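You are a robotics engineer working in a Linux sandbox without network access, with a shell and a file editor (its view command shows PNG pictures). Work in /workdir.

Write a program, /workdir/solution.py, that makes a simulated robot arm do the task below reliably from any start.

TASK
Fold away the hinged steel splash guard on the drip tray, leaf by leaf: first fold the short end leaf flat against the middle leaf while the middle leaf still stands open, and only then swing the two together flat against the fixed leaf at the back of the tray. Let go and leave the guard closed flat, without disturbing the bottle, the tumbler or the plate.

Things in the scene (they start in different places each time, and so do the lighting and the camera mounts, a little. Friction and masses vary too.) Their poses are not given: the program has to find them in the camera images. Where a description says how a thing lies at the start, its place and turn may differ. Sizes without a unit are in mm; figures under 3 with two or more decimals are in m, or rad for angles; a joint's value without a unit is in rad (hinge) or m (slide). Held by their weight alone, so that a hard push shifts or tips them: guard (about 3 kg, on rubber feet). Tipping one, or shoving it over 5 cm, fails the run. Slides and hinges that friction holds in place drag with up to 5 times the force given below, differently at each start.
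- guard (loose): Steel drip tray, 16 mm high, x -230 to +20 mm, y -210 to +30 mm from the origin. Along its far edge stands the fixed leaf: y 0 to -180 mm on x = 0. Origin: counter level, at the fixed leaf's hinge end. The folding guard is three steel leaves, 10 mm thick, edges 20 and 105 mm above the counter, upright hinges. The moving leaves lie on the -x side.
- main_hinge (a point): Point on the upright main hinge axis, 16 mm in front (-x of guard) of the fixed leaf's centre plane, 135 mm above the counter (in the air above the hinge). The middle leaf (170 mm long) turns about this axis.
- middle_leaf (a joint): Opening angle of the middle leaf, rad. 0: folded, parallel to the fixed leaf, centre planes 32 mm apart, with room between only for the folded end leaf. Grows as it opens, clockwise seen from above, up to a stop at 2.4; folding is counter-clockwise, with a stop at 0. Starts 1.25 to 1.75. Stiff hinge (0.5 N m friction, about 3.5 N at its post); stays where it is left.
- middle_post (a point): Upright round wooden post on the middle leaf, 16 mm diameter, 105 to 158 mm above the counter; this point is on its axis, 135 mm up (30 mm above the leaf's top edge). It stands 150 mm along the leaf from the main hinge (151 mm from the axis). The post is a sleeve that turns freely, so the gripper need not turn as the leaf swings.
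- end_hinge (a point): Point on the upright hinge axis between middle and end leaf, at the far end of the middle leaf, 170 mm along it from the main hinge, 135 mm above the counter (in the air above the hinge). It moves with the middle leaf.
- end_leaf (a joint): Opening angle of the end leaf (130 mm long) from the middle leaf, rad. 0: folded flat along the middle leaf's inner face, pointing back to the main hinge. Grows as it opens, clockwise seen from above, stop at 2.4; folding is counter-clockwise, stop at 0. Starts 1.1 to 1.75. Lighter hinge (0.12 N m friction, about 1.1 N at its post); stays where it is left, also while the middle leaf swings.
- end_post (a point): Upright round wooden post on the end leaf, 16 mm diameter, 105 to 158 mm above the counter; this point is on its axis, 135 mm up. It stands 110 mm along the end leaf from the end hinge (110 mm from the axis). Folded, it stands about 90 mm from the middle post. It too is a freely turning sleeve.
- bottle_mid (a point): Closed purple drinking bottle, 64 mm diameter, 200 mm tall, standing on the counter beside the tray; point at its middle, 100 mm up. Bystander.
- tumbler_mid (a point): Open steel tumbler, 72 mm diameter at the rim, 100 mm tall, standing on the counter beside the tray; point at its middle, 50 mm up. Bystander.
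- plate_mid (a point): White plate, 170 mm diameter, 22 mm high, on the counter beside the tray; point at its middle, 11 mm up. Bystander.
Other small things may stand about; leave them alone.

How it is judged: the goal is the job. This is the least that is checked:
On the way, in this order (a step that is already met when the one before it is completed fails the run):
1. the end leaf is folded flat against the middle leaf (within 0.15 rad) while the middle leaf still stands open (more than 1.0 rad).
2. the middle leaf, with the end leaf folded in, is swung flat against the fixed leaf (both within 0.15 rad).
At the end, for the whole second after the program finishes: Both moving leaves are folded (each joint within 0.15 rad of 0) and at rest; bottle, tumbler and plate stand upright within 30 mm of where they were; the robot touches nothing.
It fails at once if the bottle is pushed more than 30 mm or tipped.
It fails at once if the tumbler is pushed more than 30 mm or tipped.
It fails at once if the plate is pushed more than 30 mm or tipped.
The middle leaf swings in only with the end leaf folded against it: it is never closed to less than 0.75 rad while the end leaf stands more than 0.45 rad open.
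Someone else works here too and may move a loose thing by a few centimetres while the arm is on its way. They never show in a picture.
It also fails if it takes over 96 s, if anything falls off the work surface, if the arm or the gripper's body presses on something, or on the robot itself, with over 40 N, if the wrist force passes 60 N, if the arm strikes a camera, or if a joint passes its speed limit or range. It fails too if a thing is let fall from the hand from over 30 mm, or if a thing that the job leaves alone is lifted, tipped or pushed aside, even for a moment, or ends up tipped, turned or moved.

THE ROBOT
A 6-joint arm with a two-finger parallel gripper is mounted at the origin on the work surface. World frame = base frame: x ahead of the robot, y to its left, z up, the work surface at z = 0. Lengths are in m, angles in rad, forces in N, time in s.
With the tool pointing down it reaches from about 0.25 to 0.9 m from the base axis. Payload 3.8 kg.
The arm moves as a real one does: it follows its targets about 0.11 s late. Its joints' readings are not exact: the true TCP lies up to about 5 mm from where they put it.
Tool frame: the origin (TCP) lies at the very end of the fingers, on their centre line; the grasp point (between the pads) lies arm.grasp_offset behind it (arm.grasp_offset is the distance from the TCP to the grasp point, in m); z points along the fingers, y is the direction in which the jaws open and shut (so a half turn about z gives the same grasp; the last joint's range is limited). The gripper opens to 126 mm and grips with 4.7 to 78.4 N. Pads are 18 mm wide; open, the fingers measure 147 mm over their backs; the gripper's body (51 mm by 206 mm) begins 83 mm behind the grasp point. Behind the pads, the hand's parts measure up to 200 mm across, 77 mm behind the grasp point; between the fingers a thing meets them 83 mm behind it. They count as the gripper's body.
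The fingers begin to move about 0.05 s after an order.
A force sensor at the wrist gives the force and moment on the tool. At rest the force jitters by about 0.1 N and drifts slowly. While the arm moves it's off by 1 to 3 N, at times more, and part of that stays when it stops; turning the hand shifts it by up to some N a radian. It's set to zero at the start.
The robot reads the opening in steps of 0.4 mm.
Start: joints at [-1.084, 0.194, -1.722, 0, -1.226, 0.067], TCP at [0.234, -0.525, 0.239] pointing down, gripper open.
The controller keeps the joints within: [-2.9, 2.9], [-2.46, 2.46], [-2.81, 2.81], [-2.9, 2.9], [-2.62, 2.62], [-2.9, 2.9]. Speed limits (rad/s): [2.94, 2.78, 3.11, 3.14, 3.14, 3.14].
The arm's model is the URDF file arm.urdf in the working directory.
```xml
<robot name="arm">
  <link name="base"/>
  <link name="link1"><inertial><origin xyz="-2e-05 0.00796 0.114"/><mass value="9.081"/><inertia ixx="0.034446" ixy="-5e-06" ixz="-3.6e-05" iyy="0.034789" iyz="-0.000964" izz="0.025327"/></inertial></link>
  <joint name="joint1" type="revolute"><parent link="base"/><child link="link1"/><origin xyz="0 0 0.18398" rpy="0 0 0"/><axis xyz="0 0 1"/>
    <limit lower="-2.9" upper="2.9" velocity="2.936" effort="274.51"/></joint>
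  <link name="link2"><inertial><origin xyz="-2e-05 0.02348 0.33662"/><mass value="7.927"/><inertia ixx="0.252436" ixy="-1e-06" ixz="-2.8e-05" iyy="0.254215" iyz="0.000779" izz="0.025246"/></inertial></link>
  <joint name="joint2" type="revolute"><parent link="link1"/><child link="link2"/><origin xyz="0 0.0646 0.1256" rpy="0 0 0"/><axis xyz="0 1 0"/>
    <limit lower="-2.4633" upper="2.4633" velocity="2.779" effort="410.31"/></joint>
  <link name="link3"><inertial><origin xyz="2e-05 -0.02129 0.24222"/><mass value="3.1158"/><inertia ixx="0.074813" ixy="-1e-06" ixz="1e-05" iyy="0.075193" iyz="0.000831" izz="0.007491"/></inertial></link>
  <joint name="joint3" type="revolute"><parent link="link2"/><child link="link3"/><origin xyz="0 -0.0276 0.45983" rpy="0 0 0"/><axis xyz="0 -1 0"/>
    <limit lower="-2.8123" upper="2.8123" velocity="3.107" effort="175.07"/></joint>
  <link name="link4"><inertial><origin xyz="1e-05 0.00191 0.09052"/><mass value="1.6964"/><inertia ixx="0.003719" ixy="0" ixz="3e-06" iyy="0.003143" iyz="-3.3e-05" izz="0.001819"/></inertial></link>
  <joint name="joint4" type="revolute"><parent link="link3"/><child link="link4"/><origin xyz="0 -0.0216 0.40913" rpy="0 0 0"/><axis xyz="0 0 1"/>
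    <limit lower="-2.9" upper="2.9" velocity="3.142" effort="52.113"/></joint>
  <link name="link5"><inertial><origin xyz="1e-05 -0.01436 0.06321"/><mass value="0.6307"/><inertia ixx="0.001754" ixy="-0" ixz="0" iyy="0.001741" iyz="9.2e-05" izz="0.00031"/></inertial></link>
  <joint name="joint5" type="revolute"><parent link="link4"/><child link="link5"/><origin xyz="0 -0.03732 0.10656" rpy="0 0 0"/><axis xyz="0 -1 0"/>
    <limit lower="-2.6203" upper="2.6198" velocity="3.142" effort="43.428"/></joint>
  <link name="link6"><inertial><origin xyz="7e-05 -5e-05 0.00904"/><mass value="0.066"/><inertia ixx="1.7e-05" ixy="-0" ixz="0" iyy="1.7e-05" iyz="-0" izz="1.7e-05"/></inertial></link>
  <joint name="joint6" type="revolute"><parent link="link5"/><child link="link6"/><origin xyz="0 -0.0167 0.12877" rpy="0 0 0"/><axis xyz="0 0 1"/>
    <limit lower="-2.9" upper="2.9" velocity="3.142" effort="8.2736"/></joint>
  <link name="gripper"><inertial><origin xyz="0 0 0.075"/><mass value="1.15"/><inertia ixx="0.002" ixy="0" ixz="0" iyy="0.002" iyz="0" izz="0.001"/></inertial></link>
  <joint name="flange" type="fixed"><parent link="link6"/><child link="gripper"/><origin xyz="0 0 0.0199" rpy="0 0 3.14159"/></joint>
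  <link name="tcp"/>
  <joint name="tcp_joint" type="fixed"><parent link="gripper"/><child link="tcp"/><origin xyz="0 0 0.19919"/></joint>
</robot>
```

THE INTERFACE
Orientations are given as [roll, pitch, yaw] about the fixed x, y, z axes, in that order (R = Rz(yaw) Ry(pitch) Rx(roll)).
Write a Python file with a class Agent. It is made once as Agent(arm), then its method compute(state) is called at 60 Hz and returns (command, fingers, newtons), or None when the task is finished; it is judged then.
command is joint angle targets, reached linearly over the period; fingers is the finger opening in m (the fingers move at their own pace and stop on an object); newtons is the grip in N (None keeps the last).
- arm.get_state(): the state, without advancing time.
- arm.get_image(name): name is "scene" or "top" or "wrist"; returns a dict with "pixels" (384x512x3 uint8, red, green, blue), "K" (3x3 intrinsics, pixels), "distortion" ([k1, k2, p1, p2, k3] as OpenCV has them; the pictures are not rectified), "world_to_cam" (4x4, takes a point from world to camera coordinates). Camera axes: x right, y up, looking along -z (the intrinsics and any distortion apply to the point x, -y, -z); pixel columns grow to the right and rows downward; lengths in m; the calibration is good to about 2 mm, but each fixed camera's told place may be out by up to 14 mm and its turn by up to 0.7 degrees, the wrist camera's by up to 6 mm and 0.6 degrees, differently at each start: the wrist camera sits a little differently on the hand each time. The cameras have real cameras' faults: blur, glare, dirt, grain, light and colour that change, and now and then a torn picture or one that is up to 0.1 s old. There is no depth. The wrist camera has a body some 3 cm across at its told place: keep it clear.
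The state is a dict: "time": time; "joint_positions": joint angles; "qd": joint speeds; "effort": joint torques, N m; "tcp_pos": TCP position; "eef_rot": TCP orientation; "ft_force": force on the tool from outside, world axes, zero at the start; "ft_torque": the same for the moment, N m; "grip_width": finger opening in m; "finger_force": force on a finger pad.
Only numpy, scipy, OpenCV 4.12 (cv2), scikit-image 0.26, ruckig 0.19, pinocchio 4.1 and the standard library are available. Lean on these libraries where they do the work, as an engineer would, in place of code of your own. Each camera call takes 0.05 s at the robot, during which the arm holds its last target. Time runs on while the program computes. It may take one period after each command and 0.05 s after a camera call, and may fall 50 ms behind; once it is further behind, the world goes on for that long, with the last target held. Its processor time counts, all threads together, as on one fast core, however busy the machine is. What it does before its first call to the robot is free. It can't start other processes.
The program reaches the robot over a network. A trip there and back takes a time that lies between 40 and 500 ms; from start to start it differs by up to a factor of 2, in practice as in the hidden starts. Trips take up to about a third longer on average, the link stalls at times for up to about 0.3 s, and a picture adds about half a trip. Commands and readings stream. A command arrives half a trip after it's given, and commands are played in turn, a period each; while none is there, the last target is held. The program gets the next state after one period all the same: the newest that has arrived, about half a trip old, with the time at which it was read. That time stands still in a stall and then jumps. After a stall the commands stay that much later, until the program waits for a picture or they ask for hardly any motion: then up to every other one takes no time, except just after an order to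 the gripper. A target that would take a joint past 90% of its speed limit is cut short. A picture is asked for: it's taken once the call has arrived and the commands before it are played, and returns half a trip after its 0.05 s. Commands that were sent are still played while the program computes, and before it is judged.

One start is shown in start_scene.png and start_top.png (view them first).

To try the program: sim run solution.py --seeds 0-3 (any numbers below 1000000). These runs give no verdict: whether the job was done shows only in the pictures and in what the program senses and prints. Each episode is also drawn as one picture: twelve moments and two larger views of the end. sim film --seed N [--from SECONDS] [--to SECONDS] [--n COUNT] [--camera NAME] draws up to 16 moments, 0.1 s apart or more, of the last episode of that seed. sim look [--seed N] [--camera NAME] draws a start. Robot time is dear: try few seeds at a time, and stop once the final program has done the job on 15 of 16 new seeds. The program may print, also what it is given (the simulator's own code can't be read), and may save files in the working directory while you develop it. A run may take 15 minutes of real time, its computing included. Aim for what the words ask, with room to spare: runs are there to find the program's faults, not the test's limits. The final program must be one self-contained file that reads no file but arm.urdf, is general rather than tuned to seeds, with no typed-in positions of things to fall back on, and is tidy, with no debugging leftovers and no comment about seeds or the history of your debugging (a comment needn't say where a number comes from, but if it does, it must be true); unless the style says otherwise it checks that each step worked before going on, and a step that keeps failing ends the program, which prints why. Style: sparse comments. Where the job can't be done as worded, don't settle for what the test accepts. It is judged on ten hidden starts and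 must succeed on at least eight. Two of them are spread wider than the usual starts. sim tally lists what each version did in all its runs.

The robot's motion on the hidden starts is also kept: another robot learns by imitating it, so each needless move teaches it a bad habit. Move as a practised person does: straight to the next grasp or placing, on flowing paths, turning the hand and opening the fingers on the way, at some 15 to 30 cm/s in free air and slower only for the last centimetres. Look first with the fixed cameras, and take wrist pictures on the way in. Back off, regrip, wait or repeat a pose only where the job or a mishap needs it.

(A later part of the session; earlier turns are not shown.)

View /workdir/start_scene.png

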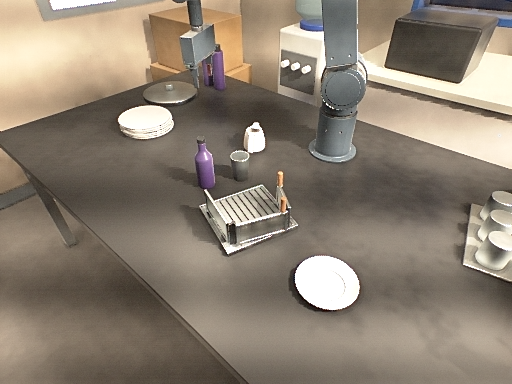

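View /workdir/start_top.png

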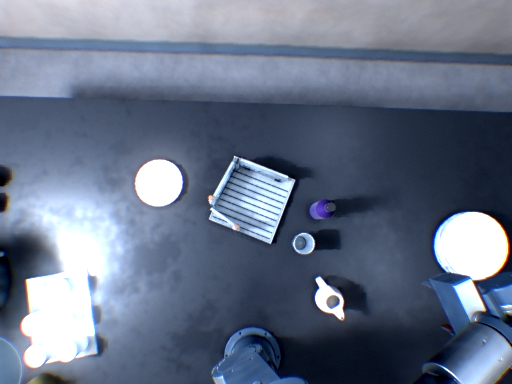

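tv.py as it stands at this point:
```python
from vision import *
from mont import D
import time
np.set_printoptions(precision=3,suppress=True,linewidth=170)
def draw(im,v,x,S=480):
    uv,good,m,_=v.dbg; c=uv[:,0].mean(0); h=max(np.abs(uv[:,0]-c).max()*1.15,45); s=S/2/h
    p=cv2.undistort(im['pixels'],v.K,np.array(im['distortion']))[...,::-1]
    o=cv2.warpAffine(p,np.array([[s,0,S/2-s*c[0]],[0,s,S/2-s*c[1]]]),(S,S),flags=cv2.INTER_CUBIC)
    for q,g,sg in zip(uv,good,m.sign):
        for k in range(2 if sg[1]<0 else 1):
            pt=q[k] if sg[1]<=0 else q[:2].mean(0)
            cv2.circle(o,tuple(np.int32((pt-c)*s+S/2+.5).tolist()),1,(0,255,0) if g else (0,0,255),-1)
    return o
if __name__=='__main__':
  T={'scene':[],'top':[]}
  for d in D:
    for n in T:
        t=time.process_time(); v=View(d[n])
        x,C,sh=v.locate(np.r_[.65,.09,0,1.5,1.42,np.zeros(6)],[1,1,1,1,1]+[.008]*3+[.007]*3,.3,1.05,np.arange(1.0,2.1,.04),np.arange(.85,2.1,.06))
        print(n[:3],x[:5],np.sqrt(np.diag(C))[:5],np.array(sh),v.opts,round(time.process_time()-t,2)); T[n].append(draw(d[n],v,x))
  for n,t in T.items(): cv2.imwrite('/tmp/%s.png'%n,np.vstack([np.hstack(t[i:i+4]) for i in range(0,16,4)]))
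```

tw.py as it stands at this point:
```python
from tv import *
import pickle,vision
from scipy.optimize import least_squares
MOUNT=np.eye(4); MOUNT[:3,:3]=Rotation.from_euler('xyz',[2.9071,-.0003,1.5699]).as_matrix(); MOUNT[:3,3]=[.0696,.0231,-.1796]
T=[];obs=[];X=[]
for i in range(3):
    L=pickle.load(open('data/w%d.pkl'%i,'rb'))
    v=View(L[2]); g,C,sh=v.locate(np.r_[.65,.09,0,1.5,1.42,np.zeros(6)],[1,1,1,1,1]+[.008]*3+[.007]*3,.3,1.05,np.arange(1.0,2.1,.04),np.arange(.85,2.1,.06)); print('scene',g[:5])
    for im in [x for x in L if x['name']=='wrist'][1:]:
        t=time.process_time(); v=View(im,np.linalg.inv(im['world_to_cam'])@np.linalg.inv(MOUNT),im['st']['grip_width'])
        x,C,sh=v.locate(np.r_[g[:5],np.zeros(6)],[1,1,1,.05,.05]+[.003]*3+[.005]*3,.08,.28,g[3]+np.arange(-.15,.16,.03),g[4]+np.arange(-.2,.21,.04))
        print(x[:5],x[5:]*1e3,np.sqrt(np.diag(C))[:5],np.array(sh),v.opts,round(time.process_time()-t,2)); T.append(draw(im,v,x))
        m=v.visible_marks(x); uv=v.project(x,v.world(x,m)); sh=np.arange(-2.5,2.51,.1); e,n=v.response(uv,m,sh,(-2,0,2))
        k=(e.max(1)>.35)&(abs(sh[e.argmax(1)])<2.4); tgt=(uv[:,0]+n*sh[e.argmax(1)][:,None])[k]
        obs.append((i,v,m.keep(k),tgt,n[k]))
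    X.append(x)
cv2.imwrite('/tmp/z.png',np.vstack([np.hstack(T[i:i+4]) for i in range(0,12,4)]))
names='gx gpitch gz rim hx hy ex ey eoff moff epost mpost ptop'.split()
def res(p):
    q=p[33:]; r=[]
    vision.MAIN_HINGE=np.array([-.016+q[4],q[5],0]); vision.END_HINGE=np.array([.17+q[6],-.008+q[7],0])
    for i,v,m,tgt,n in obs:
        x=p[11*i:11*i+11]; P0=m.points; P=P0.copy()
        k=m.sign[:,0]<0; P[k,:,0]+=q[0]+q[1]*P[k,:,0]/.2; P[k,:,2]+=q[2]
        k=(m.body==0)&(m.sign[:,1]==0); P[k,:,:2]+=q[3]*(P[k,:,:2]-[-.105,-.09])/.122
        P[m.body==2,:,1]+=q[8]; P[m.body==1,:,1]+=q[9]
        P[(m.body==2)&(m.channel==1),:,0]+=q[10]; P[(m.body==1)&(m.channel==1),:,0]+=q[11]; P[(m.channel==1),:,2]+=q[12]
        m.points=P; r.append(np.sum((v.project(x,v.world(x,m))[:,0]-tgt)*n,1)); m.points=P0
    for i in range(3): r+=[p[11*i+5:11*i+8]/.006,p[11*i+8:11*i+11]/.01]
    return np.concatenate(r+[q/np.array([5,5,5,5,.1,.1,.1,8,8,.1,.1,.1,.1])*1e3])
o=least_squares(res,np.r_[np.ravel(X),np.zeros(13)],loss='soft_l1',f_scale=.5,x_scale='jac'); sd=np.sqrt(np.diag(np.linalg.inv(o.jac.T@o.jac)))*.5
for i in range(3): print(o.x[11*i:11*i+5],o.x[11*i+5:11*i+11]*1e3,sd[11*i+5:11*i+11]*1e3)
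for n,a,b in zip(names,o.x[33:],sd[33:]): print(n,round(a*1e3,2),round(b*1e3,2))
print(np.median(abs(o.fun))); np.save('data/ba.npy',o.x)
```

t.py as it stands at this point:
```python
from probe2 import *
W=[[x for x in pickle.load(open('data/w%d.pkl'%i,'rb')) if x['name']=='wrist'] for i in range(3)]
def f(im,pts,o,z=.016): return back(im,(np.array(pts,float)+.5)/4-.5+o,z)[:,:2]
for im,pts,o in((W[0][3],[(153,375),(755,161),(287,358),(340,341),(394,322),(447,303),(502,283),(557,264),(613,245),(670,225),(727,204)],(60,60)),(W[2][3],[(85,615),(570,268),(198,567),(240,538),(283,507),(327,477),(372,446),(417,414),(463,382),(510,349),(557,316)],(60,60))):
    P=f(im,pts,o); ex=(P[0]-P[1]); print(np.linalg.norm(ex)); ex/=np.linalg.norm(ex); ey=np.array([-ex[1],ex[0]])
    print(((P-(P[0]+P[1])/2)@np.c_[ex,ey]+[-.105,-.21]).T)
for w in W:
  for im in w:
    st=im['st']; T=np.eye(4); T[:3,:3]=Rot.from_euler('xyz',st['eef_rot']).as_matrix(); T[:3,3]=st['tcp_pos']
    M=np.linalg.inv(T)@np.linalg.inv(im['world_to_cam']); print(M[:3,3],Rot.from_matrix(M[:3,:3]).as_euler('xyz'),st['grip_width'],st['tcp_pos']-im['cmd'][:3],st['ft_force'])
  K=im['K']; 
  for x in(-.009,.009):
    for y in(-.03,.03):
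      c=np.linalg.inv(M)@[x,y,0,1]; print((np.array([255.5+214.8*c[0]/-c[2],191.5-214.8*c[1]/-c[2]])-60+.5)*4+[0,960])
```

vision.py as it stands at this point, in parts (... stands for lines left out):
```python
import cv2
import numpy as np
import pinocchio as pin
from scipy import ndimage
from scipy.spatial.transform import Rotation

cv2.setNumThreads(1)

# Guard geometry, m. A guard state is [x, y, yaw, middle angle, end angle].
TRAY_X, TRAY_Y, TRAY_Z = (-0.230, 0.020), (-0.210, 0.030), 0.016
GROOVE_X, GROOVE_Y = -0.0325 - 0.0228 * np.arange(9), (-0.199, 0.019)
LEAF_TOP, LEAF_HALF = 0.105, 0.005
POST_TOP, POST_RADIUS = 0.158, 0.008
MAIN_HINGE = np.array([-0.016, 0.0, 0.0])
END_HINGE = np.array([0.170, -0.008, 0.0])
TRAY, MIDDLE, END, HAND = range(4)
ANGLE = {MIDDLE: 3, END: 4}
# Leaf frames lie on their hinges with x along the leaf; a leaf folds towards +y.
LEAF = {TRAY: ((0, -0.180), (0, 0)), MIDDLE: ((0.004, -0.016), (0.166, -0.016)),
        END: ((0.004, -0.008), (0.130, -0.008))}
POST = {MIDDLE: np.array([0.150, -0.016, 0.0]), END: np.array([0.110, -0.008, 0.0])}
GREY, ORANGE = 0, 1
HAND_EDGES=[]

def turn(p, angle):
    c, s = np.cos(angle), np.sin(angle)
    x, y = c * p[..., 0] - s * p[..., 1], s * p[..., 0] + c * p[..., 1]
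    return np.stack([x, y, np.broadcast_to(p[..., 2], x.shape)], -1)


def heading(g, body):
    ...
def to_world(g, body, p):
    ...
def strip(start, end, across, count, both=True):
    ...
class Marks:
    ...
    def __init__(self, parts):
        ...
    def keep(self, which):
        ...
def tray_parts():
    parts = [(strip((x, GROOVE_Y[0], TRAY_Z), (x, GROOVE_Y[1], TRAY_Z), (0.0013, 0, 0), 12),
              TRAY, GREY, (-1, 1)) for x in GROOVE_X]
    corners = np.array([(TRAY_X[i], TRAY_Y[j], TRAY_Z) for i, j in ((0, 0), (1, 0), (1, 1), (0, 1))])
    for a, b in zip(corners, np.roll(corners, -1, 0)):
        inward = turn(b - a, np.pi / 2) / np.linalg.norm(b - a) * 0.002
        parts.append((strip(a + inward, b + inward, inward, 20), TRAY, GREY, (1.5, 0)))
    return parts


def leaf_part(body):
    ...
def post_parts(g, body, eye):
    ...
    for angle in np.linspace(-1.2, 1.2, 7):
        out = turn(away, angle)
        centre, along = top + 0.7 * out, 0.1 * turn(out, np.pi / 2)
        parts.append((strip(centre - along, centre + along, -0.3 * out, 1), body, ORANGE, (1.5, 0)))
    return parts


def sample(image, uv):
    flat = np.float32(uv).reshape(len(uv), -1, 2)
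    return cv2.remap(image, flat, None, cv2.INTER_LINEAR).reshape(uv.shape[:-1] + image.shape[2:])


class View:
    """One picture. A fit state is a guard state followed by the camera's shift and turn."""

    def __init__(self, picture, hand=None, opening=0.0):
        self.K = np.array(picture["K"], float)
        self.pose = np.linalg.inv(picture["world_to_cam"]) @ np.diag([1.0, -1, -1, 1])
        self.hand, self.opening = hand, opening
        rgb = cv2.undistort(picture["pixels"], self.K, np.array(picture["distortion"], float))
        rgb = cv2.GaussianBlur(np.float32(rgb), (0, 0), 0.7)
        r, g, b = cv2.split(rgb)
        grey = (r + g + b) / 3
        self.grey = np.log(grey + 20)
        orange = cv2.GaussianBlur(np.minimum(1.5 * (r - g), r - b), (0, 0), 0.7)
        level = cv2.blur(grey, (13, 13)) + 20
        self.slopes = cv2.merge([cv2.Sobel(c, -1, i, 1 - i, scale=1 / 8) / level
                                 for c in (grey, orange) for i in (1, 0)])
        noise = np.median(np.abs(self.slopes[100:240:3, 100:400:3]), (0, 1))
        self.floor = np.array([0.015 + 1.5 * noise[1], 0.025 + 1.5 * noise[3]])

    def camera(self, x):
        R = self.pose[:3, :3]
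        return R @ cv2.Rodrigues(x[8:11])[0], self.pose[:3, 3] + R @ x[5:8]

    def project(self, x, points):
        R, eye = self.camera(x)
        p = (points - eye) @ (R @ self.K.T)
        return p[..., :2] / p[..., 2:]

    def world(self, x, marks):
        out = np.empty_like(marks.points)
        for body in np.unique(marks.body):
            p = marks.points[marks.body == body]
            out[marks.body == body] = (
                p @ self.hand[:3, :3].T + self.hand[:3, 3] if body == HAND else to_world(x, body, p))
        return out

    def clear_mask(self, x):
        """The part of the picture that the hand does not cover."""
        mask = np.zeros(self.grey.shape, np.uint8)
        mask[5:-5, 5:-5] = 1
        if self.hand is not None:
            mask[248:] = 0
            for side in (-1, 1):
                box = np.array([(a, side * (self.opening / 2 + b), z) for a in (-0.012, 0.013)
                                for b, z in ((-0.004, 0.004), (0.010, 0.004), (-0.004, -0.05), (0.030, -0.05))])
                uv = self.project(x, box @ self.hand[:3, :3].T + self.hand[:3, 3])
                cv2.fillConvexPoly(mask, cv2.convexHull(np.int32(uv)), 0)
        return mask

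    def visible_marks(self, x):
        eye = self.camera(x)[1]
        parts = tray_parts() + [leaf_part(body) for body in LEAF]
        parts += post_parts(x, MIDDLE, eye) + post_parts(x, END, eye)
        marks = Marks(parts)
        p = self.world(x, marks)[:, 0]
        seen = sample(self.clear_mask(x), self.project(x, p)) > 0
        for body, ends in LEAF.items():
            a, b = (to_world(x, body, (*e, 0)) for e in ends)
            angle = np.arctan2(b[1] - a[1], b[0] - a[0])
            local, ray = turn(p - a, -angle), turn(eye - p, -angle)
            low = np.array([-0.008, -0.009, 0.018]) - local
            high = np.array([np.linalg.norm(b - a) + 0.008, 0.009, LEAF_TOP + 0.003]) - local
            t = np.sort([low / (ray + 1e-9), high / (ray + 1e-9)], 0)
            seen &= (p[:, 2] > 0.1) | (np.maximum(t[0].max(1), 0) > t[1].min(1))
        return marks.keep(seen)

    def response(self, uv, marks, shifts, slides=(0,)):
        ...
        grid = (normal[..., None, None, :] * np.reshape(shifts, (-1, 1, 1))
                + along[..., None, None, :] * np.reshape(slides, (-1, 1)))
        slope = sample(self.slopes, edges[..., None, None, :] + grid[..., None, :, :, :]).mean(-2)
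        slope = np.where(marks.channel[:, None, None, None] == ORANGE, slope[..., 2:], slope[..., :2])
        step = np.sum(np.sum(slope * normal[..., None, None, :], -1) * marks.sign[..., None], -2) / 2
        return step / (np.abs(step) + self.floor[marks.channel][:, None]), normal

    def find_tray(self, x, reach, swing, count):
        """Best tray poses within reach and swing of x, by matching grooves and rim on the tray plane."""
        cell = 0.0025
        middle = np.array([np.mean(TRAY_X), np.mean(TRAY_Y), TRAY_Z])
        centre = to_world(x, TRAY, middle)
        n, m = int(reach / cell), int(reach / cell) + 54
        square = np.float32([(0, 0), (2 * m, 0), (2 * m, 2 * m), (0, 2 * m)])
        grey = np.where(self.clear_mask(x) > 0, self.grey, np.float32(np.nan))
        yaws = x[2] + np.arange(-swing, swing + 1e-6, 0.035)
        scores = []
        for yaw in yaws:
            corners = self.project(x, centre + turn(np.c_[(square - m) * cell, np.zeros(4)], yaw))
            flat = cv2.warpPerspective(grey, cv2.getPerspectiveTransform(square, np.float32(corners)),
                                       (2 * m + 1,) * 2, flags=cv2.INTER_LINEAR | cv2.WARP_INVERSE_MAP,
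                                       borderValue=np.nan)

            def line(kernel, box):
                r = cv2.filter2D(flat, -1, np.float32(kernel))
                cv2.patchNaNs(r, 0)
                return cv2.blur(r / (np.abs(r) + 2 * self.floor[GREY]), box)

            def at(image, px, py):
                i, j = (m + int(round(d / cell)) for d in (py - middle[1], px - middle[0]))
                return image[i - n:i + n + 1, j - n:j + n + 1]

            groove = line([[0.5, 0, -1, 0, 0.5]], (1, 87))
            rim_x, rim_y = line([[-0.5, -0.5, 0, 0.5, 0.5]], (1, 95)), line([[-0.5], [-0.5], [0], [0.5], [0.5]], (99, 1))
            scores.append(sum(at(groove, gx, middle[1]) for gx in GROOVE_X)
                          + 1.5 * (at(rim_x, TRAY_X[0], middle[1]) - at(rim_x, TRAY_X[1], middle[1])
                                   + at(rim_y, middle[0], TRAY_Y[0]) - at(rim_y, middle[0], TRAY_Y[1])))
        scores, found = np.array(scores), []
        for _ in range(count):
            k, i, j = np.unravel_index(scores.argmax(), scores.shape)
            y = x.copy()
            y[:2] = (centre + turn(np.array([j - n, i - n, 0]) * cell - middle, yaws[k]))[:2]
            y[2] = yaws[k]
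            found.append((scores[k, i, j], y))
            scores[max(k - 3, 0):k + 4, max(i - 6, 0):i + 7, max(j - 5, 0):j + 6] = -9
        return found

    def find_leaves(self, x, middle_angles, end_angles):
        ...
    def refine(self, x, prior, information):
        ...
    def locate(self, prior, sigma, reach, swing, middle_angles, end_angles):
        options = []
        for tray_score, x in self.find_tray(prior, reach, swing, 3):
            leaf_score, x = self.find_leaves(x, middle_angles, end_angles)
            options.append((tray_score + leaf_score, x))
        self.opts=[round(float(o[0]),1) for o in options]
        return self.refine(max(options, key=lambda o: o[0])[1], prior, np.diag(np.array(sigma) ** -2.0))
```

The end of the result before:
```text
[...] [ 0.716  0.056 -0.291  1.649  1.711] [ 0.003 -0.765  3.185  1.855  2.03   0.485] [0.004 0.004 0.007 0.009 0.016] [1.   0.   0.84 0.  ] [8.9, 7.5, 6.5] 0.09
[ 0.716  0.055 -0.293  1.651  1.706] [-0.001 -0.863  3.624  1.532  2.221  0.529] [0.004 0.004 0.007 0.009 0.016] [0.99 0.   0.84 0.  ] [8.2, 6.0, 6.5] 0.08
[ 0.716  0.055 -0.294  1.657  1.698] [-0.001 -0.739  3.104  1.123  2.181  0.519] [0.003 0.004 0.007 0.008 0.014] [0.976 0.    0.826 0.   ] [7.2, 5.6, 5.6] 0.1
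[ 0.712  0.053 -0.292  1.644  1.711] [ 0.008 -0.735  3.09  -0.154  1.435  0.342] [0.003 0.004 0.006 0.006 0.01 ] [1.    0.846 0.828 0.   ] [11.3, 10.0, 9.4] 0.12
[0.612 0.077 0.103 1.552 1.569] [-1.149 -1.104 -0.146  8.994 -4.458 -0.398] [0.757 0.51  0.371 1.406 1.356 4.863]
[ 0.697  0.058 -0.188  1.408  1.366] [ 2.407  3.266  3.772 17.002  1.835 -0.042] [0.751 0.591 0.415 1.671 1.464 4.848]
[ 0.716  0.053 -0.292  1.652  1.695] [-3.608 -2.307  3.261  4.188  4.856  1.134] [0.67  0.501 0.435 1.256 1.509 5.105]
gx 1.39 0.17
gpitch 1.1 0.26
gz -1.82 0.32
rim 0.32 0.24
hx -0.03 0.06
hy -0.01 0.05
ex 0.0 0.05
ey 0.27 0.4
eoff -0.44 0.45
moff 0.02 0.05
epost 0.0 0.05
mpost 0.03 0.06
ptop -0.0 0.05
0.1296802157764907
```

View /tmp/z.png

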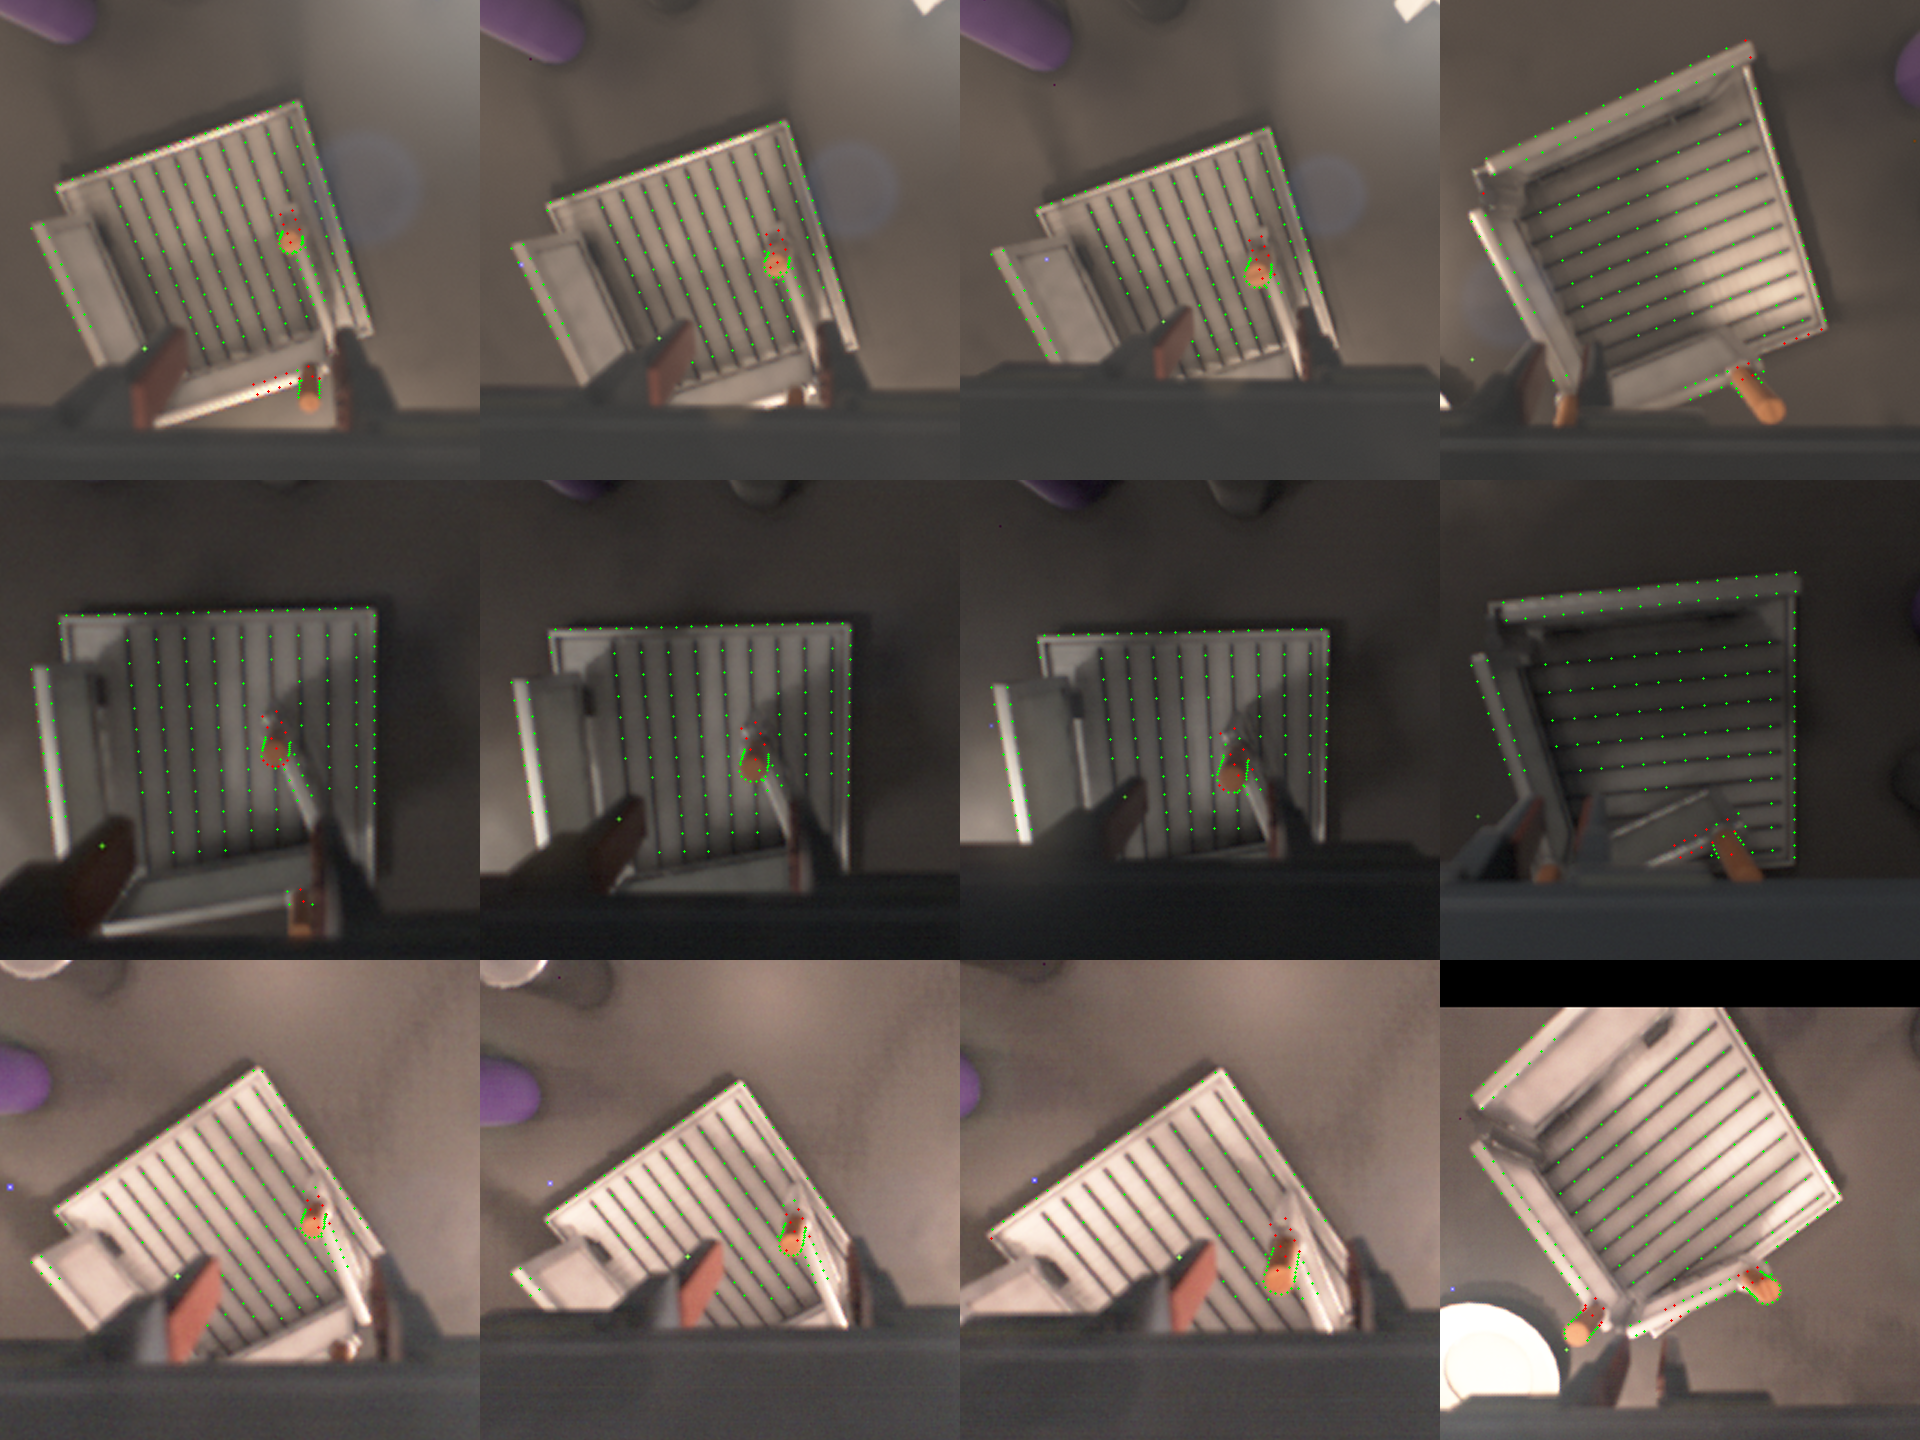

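```bash
cd /workdir; cat > th.py <<'E'
from tv import *
import pickle
MOUNT=np.eye(4); MOUNT[:3,:3]=Rotation.from_euler('xyz',[2.9071,-.0003,1.5699]).as_matrix(); MOUNT[:3,3]=[.0696,.0231,-.1796]
B=np.load('data/ba.npy'); T=[]
for i in range(3):
    L=[x for x in pickle.load(open('data/w%d.pkl'%i,'rb')) if x['name']=='wrist']
    for im in L[2:4]:
        H=np.linalg.inv(im['world_to_cam'])@np.linalg.inv(MOUNT); v=View(im,H); x=B[11*i:11*i+11]
        Y,Z=np.meshgrid(np.arange(-.075,.075,.00015),np.arange(.02,-.07,-.00015))
        P=np.stack([0*Y+.009,Y,Z],-1)@H[:3,:3].T+H[:3,3]
        o=cv2.remap(im['pixels'][...,::-1],np.float32(v.project(x,P)),None,cv2.INTER_CUBIC); o=np.uint8(np.clip(o*(230/np.percentile(o,97)),0,255))
        for y in np.arange(-.07,.071,.01): c=int((y+.075)/.00015); o[::4,c]=(0,255,0); cv2.putText(o,str(round(y*1e3)),(c,12),0,.45,(0,255,255))
        for z in np.arange(.01,-.07,-.01): c=int((.02-z)/.00015); o[c,::4]=(0,255,0); cv2.putText(o,str(round(z*1e3)),(0,c),0,.45,(0,255,255))
        T.append(o)
cv2.imwrite('/tmp/z.png',np.vstack([np.hstack(T[i:i+2]) for i in range(0,6,2)]))
E
python th.py
```

View /tmp/z.png

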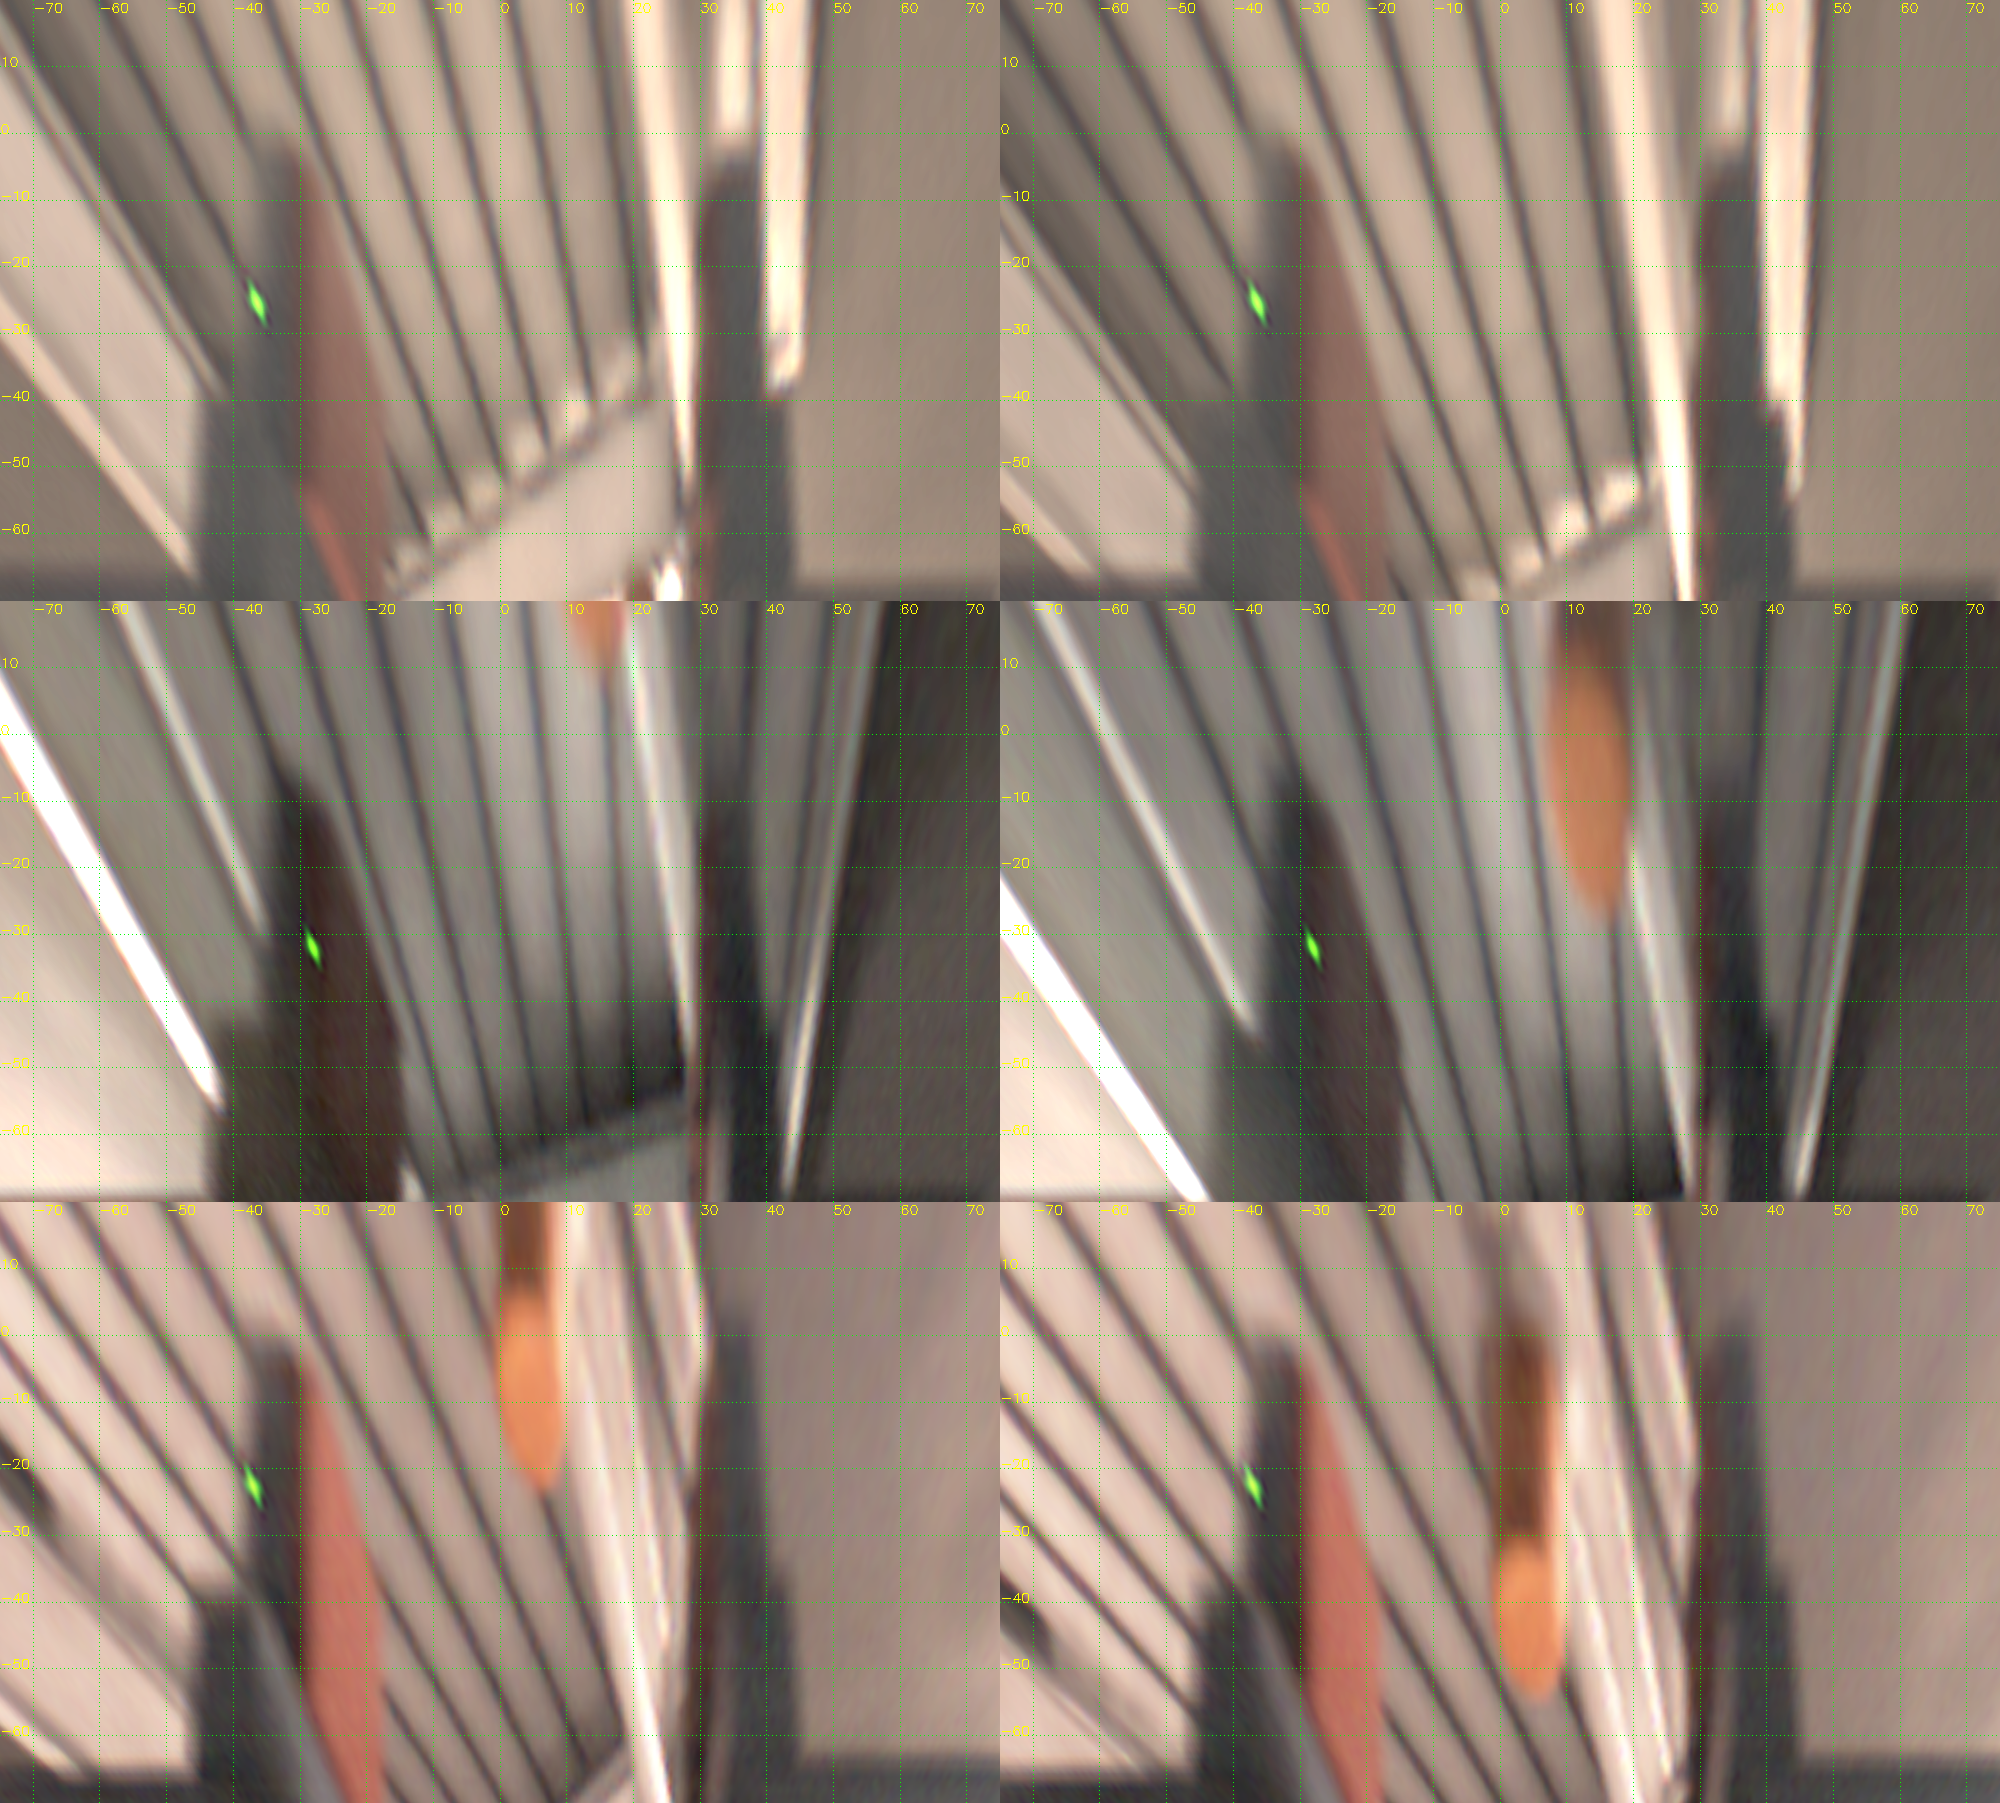

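```bash
cd /workdir; python - <<'E'
s=open('vision.py').read()
s=s.replace("GROOVE_X, GROOVE_Y = -0.0325 - 0.0228 * np.arange(9), (-0.199, 0.019)","GROOVE_X, GROOVE_Y, GROOVE_Z = -0.0313 - 0.02293 * np.arange(9), (-0.199, 0.019), 0.0142")
s=s.replace("(x, GROOVE_Y[0], TRAY_Z), (x, GROOVE_Y[1], TRAY_Z)","(x, GROOVE_Y[0], GROOVE_Z), (x, GROOVE_Y[1], GROOVE_Z)")
s=s.replace("HAND_EDGES=[]\n",'''
# The wrist camera's nominal pose on the tool, and the hand's outline as it sees it with the
# fingers at LOOK_OPENING: (y, z) in mm on the tool plane x = 9 mm, the dark side on the left.
MOUNT = pin.SE3(pin.rpy.rpyToMatrix(2.9071, 0.0, 1.5702), np.array([0.0696, 0.0231, -0.1796])).homogeneous
LOOK_OPENING = 0.060
HAND_OUTLINE = [((-36.5, -6), (-38, -36), 8), ((-45, -44), (-46, -62), 6), ((-18.5, -40), (-28, -6), 8),
                ((-17.5, -62), (-17.5, -46), 4), ((30, -8), (28, -60), 10), ((39.5, -34), (38, -6), 6),
                ((44, -62), (42.5, -42), 5), ((-32, -2), (-35, -2), 2), ((36, -2), (33, -2), 2),
                ((-50, -66.5), (-72, -66.5), 6), ((72, -66), (48, -66), 6)]

''')
s=s.replace('''def sample(''','''def hand_parts():
    parts = []
    for a, b, count in HAND_OUTLINE:
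        a, b = (np.array([9.0, *p]) / 1000 for p in (a, b))
        outward = np.cross(b - a, (1, 0, 0)) / np.linalg.norm(b - a) * 0.001
        parts.append((strip(a + outward, b + outward, outward, count), HAND, GREY, (1.5, 0)))
    return parts


def sample(''')
s=s.replace('''"""One picture. A fit state is a guard state followed by the camera's shift and turn."""

    def __init__(self, picture, hand=None, opening=0.0):''','''"""One picture. A fit state: guard state, the camera's shift and turn, the arm's height error."""

    def __init__(self, picture, opening=None):''')
s=s.replace('''        self.hand, self.opening = hand, opening
''','''        self.opening = opening
        self.hand = None if opening is None else np.linalg.inv(MOUNT @ picture["world_to_cam"])
        self.sees_hand = opening is not None and abs(opening - LOOK_OPENING) < 0.001
''')
s=s.replace("self.pose[:3, 3] + R @ x[5:8]","self.pose[:3, 3] + R @ x[5:8] + (0, 0, x[11])")
s=s.replace('''    def world(self''','''    def on_hand(self, x, points):
        return points @ self.hand[:3, :3].T + self.hand[:3, 3] + (0, 0, x[11])

    def world(self''')
s=s.replace('''(
                p @ self.hand[:3, :3].T + self.hand[:3, 3] if body == HAND else to_world(x, body, p))''','''self.on_hand(x, p) if body == HAND else to_world(x, body, p)''')
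s=s.replace("box @ self.hand[:3, :3].T + self.hand[:3, 3]","self.on_hand(x, box)")
s=s.replace('''post_parts(x, END, eye)
        marks = Marks(parts)''','''post_parts(x, END, eye)
        marks = Marks(parts + (hand_parts() if self.sees_hand else []))''')
s=s.replace("return marks.keep(seen)","return marks.keep(seen | (marks.body == HAND))")
s=s.replace('''    def find_tray(''','''    def find_hand(self, x):
        marks = Marks(hand_parts())
        points = self.world(x, marks)
        shifts = np.mgrid[-8:8.1:0.8, -8:8.1:0.8, 0:1].reshape(3, -1).T / 1000
        uv = self.project(x, points - (shifts @ self.pose[:3, :3].T)[:, None, None])
        y = x.copy()
        y[5:8] += shifts[self.response(uv, marks, (0,))[0].sum((1, 2)).argmax()]
        return y

    def find_tray(''')
s=s.replace('''        options = []
        for tray_score, x in self.find_tray(prior,''','''        options, start = [], self.find_hand(prior) if self.sees_hand else prior
        for tray_score, x in self.find_tray(start,''')
open('vision.py','w').write(s)
E
cat > tw2.py <<'E'
from tv import *
import pickle
T=[]
for i in range(3):
    L=pickle.load(open('data/w%d.pkl'%i,'rb'))
    v=View(L[2]); g,C,sh=v.locate(np.r_[.65,.09,0,1.5,1.42,np.zeros(7)],[1,1,1,1,1]+[.008]*3+[.007]*3+[1e-4],.3,1.05,np.arange(1.0,2.1,.04),np.arange(.85,2.1,.06)); print('BA',np.load('data/ba.npy')[11*i:11*i+5])
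    for im in [x for x in L if x['name']=='wrist'][1:4]:
        t=time.process_time(); v=View(im,im['st']['grip_width'])
        x,C,sh=v.locate(np.r_[g[:5],np.zeros(7)],[1,1,1,.05,.05]+[.003]*3+[.005]*3+[.003],.08,.28,g[3]+np.arange(-.15,.16,.03),g[4]+np.arange(-.2,.21,.04))
        print(x[:5],x[5:]*1e3,np.array(sh),v.opts,round(time.process_time()-t,2)); T.append(draw(im,v,x,600))
cv2.imwrite('/tmp/z.png',np.vstack([np.hstack(T[i:i+3]) for i in range(0,9,3)]))
E
sed -i 's/np.linalg.inv(MOUNT @ picture\["world_to_cam"\])/np.linalg.inv(MOUNT @ picture["world_to_cam"])/' vision.py; OMP_NUM_THREADS=1 python tw2.py
```

View /tmp/z.png

```text
BA [0.612 0.077 0.103 1.552 1.569]
[0.612 0.081 0.104 1.545 1.58 ] [-1.885 -1.587  0.423  1.575 -1.219 -1.196  0.133] [1.    0.615 0.852 0.746] [11.5, 8.7, 8.0] 0.11
[0.612 0.079 0.101 1.544 1.58 ] [-2.081 -1.624 -0.061  1.333 -1.064 -0.003 -0.211] [0.992 0.    0.833 0.714] [9.9, 8.5, 7.7] 0.12
[0.612 0.078 0.101 1.543 1.581] [-1.713 -1.977  0.078  2.019 -1.359 -1.49   0.101] [1.    0.    0.792 0.73 ] [9.1, 7.2, 6.5] 0.12
BA [ 0.697  0.058 -0.188  1.408  1.366]
[ 0.698  0.061 -0.186  1.402  1.382] [ 1.696 -0.48   2.585  1.172  1.864  0.019 -1.587] [1.    0.25  0.739 0.857] [9.9, 7.3, 8.1] 0.12
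[ 0.698  0.059 -0.189  1.397  1.388] [ 2.343 -0.871  1.66   1.253  2.061  1.323 -2.031] [1.    0.    0.81  0.825] [9.0, 7.1, 7.0] 0.1
[ 0.698  0.058 -0.19   1.398  1.378] [ 2.019 -0.941  1.463  1.422  2.388  0.958 -2.209] [1.    0.    0.714 0.825] [8.1, 7.7, 6.9] 0.11
BA [ 0.716  0.053 -0.292  1.652  1.695]
[ 0.717  0.052 -0.294  1.649  1.708] [-2.957 -1.611  1.585  2.297  0.985  4.416 -1.987] [1.    0.    0.852 0.683] [9.0, 7.6, 7.5] 0.14
[ 0.717  0.051 -0.295  1.651  1.709] [-2.806 -1.596  1.024  1.876  0.619  2.736 -2.695] [0.99  0.    0.852 0.73 ] [8.4, 7.0, 6.1] 0.12
[ 0.716  0.051 -0.297  1.654  1.702] [-2.658 -2.094  2.005  1.575  1.12   4.237 -1.679] [0.988 0.    0.826 0.762] [7.4, 5.8, 5.9] 0.12
```

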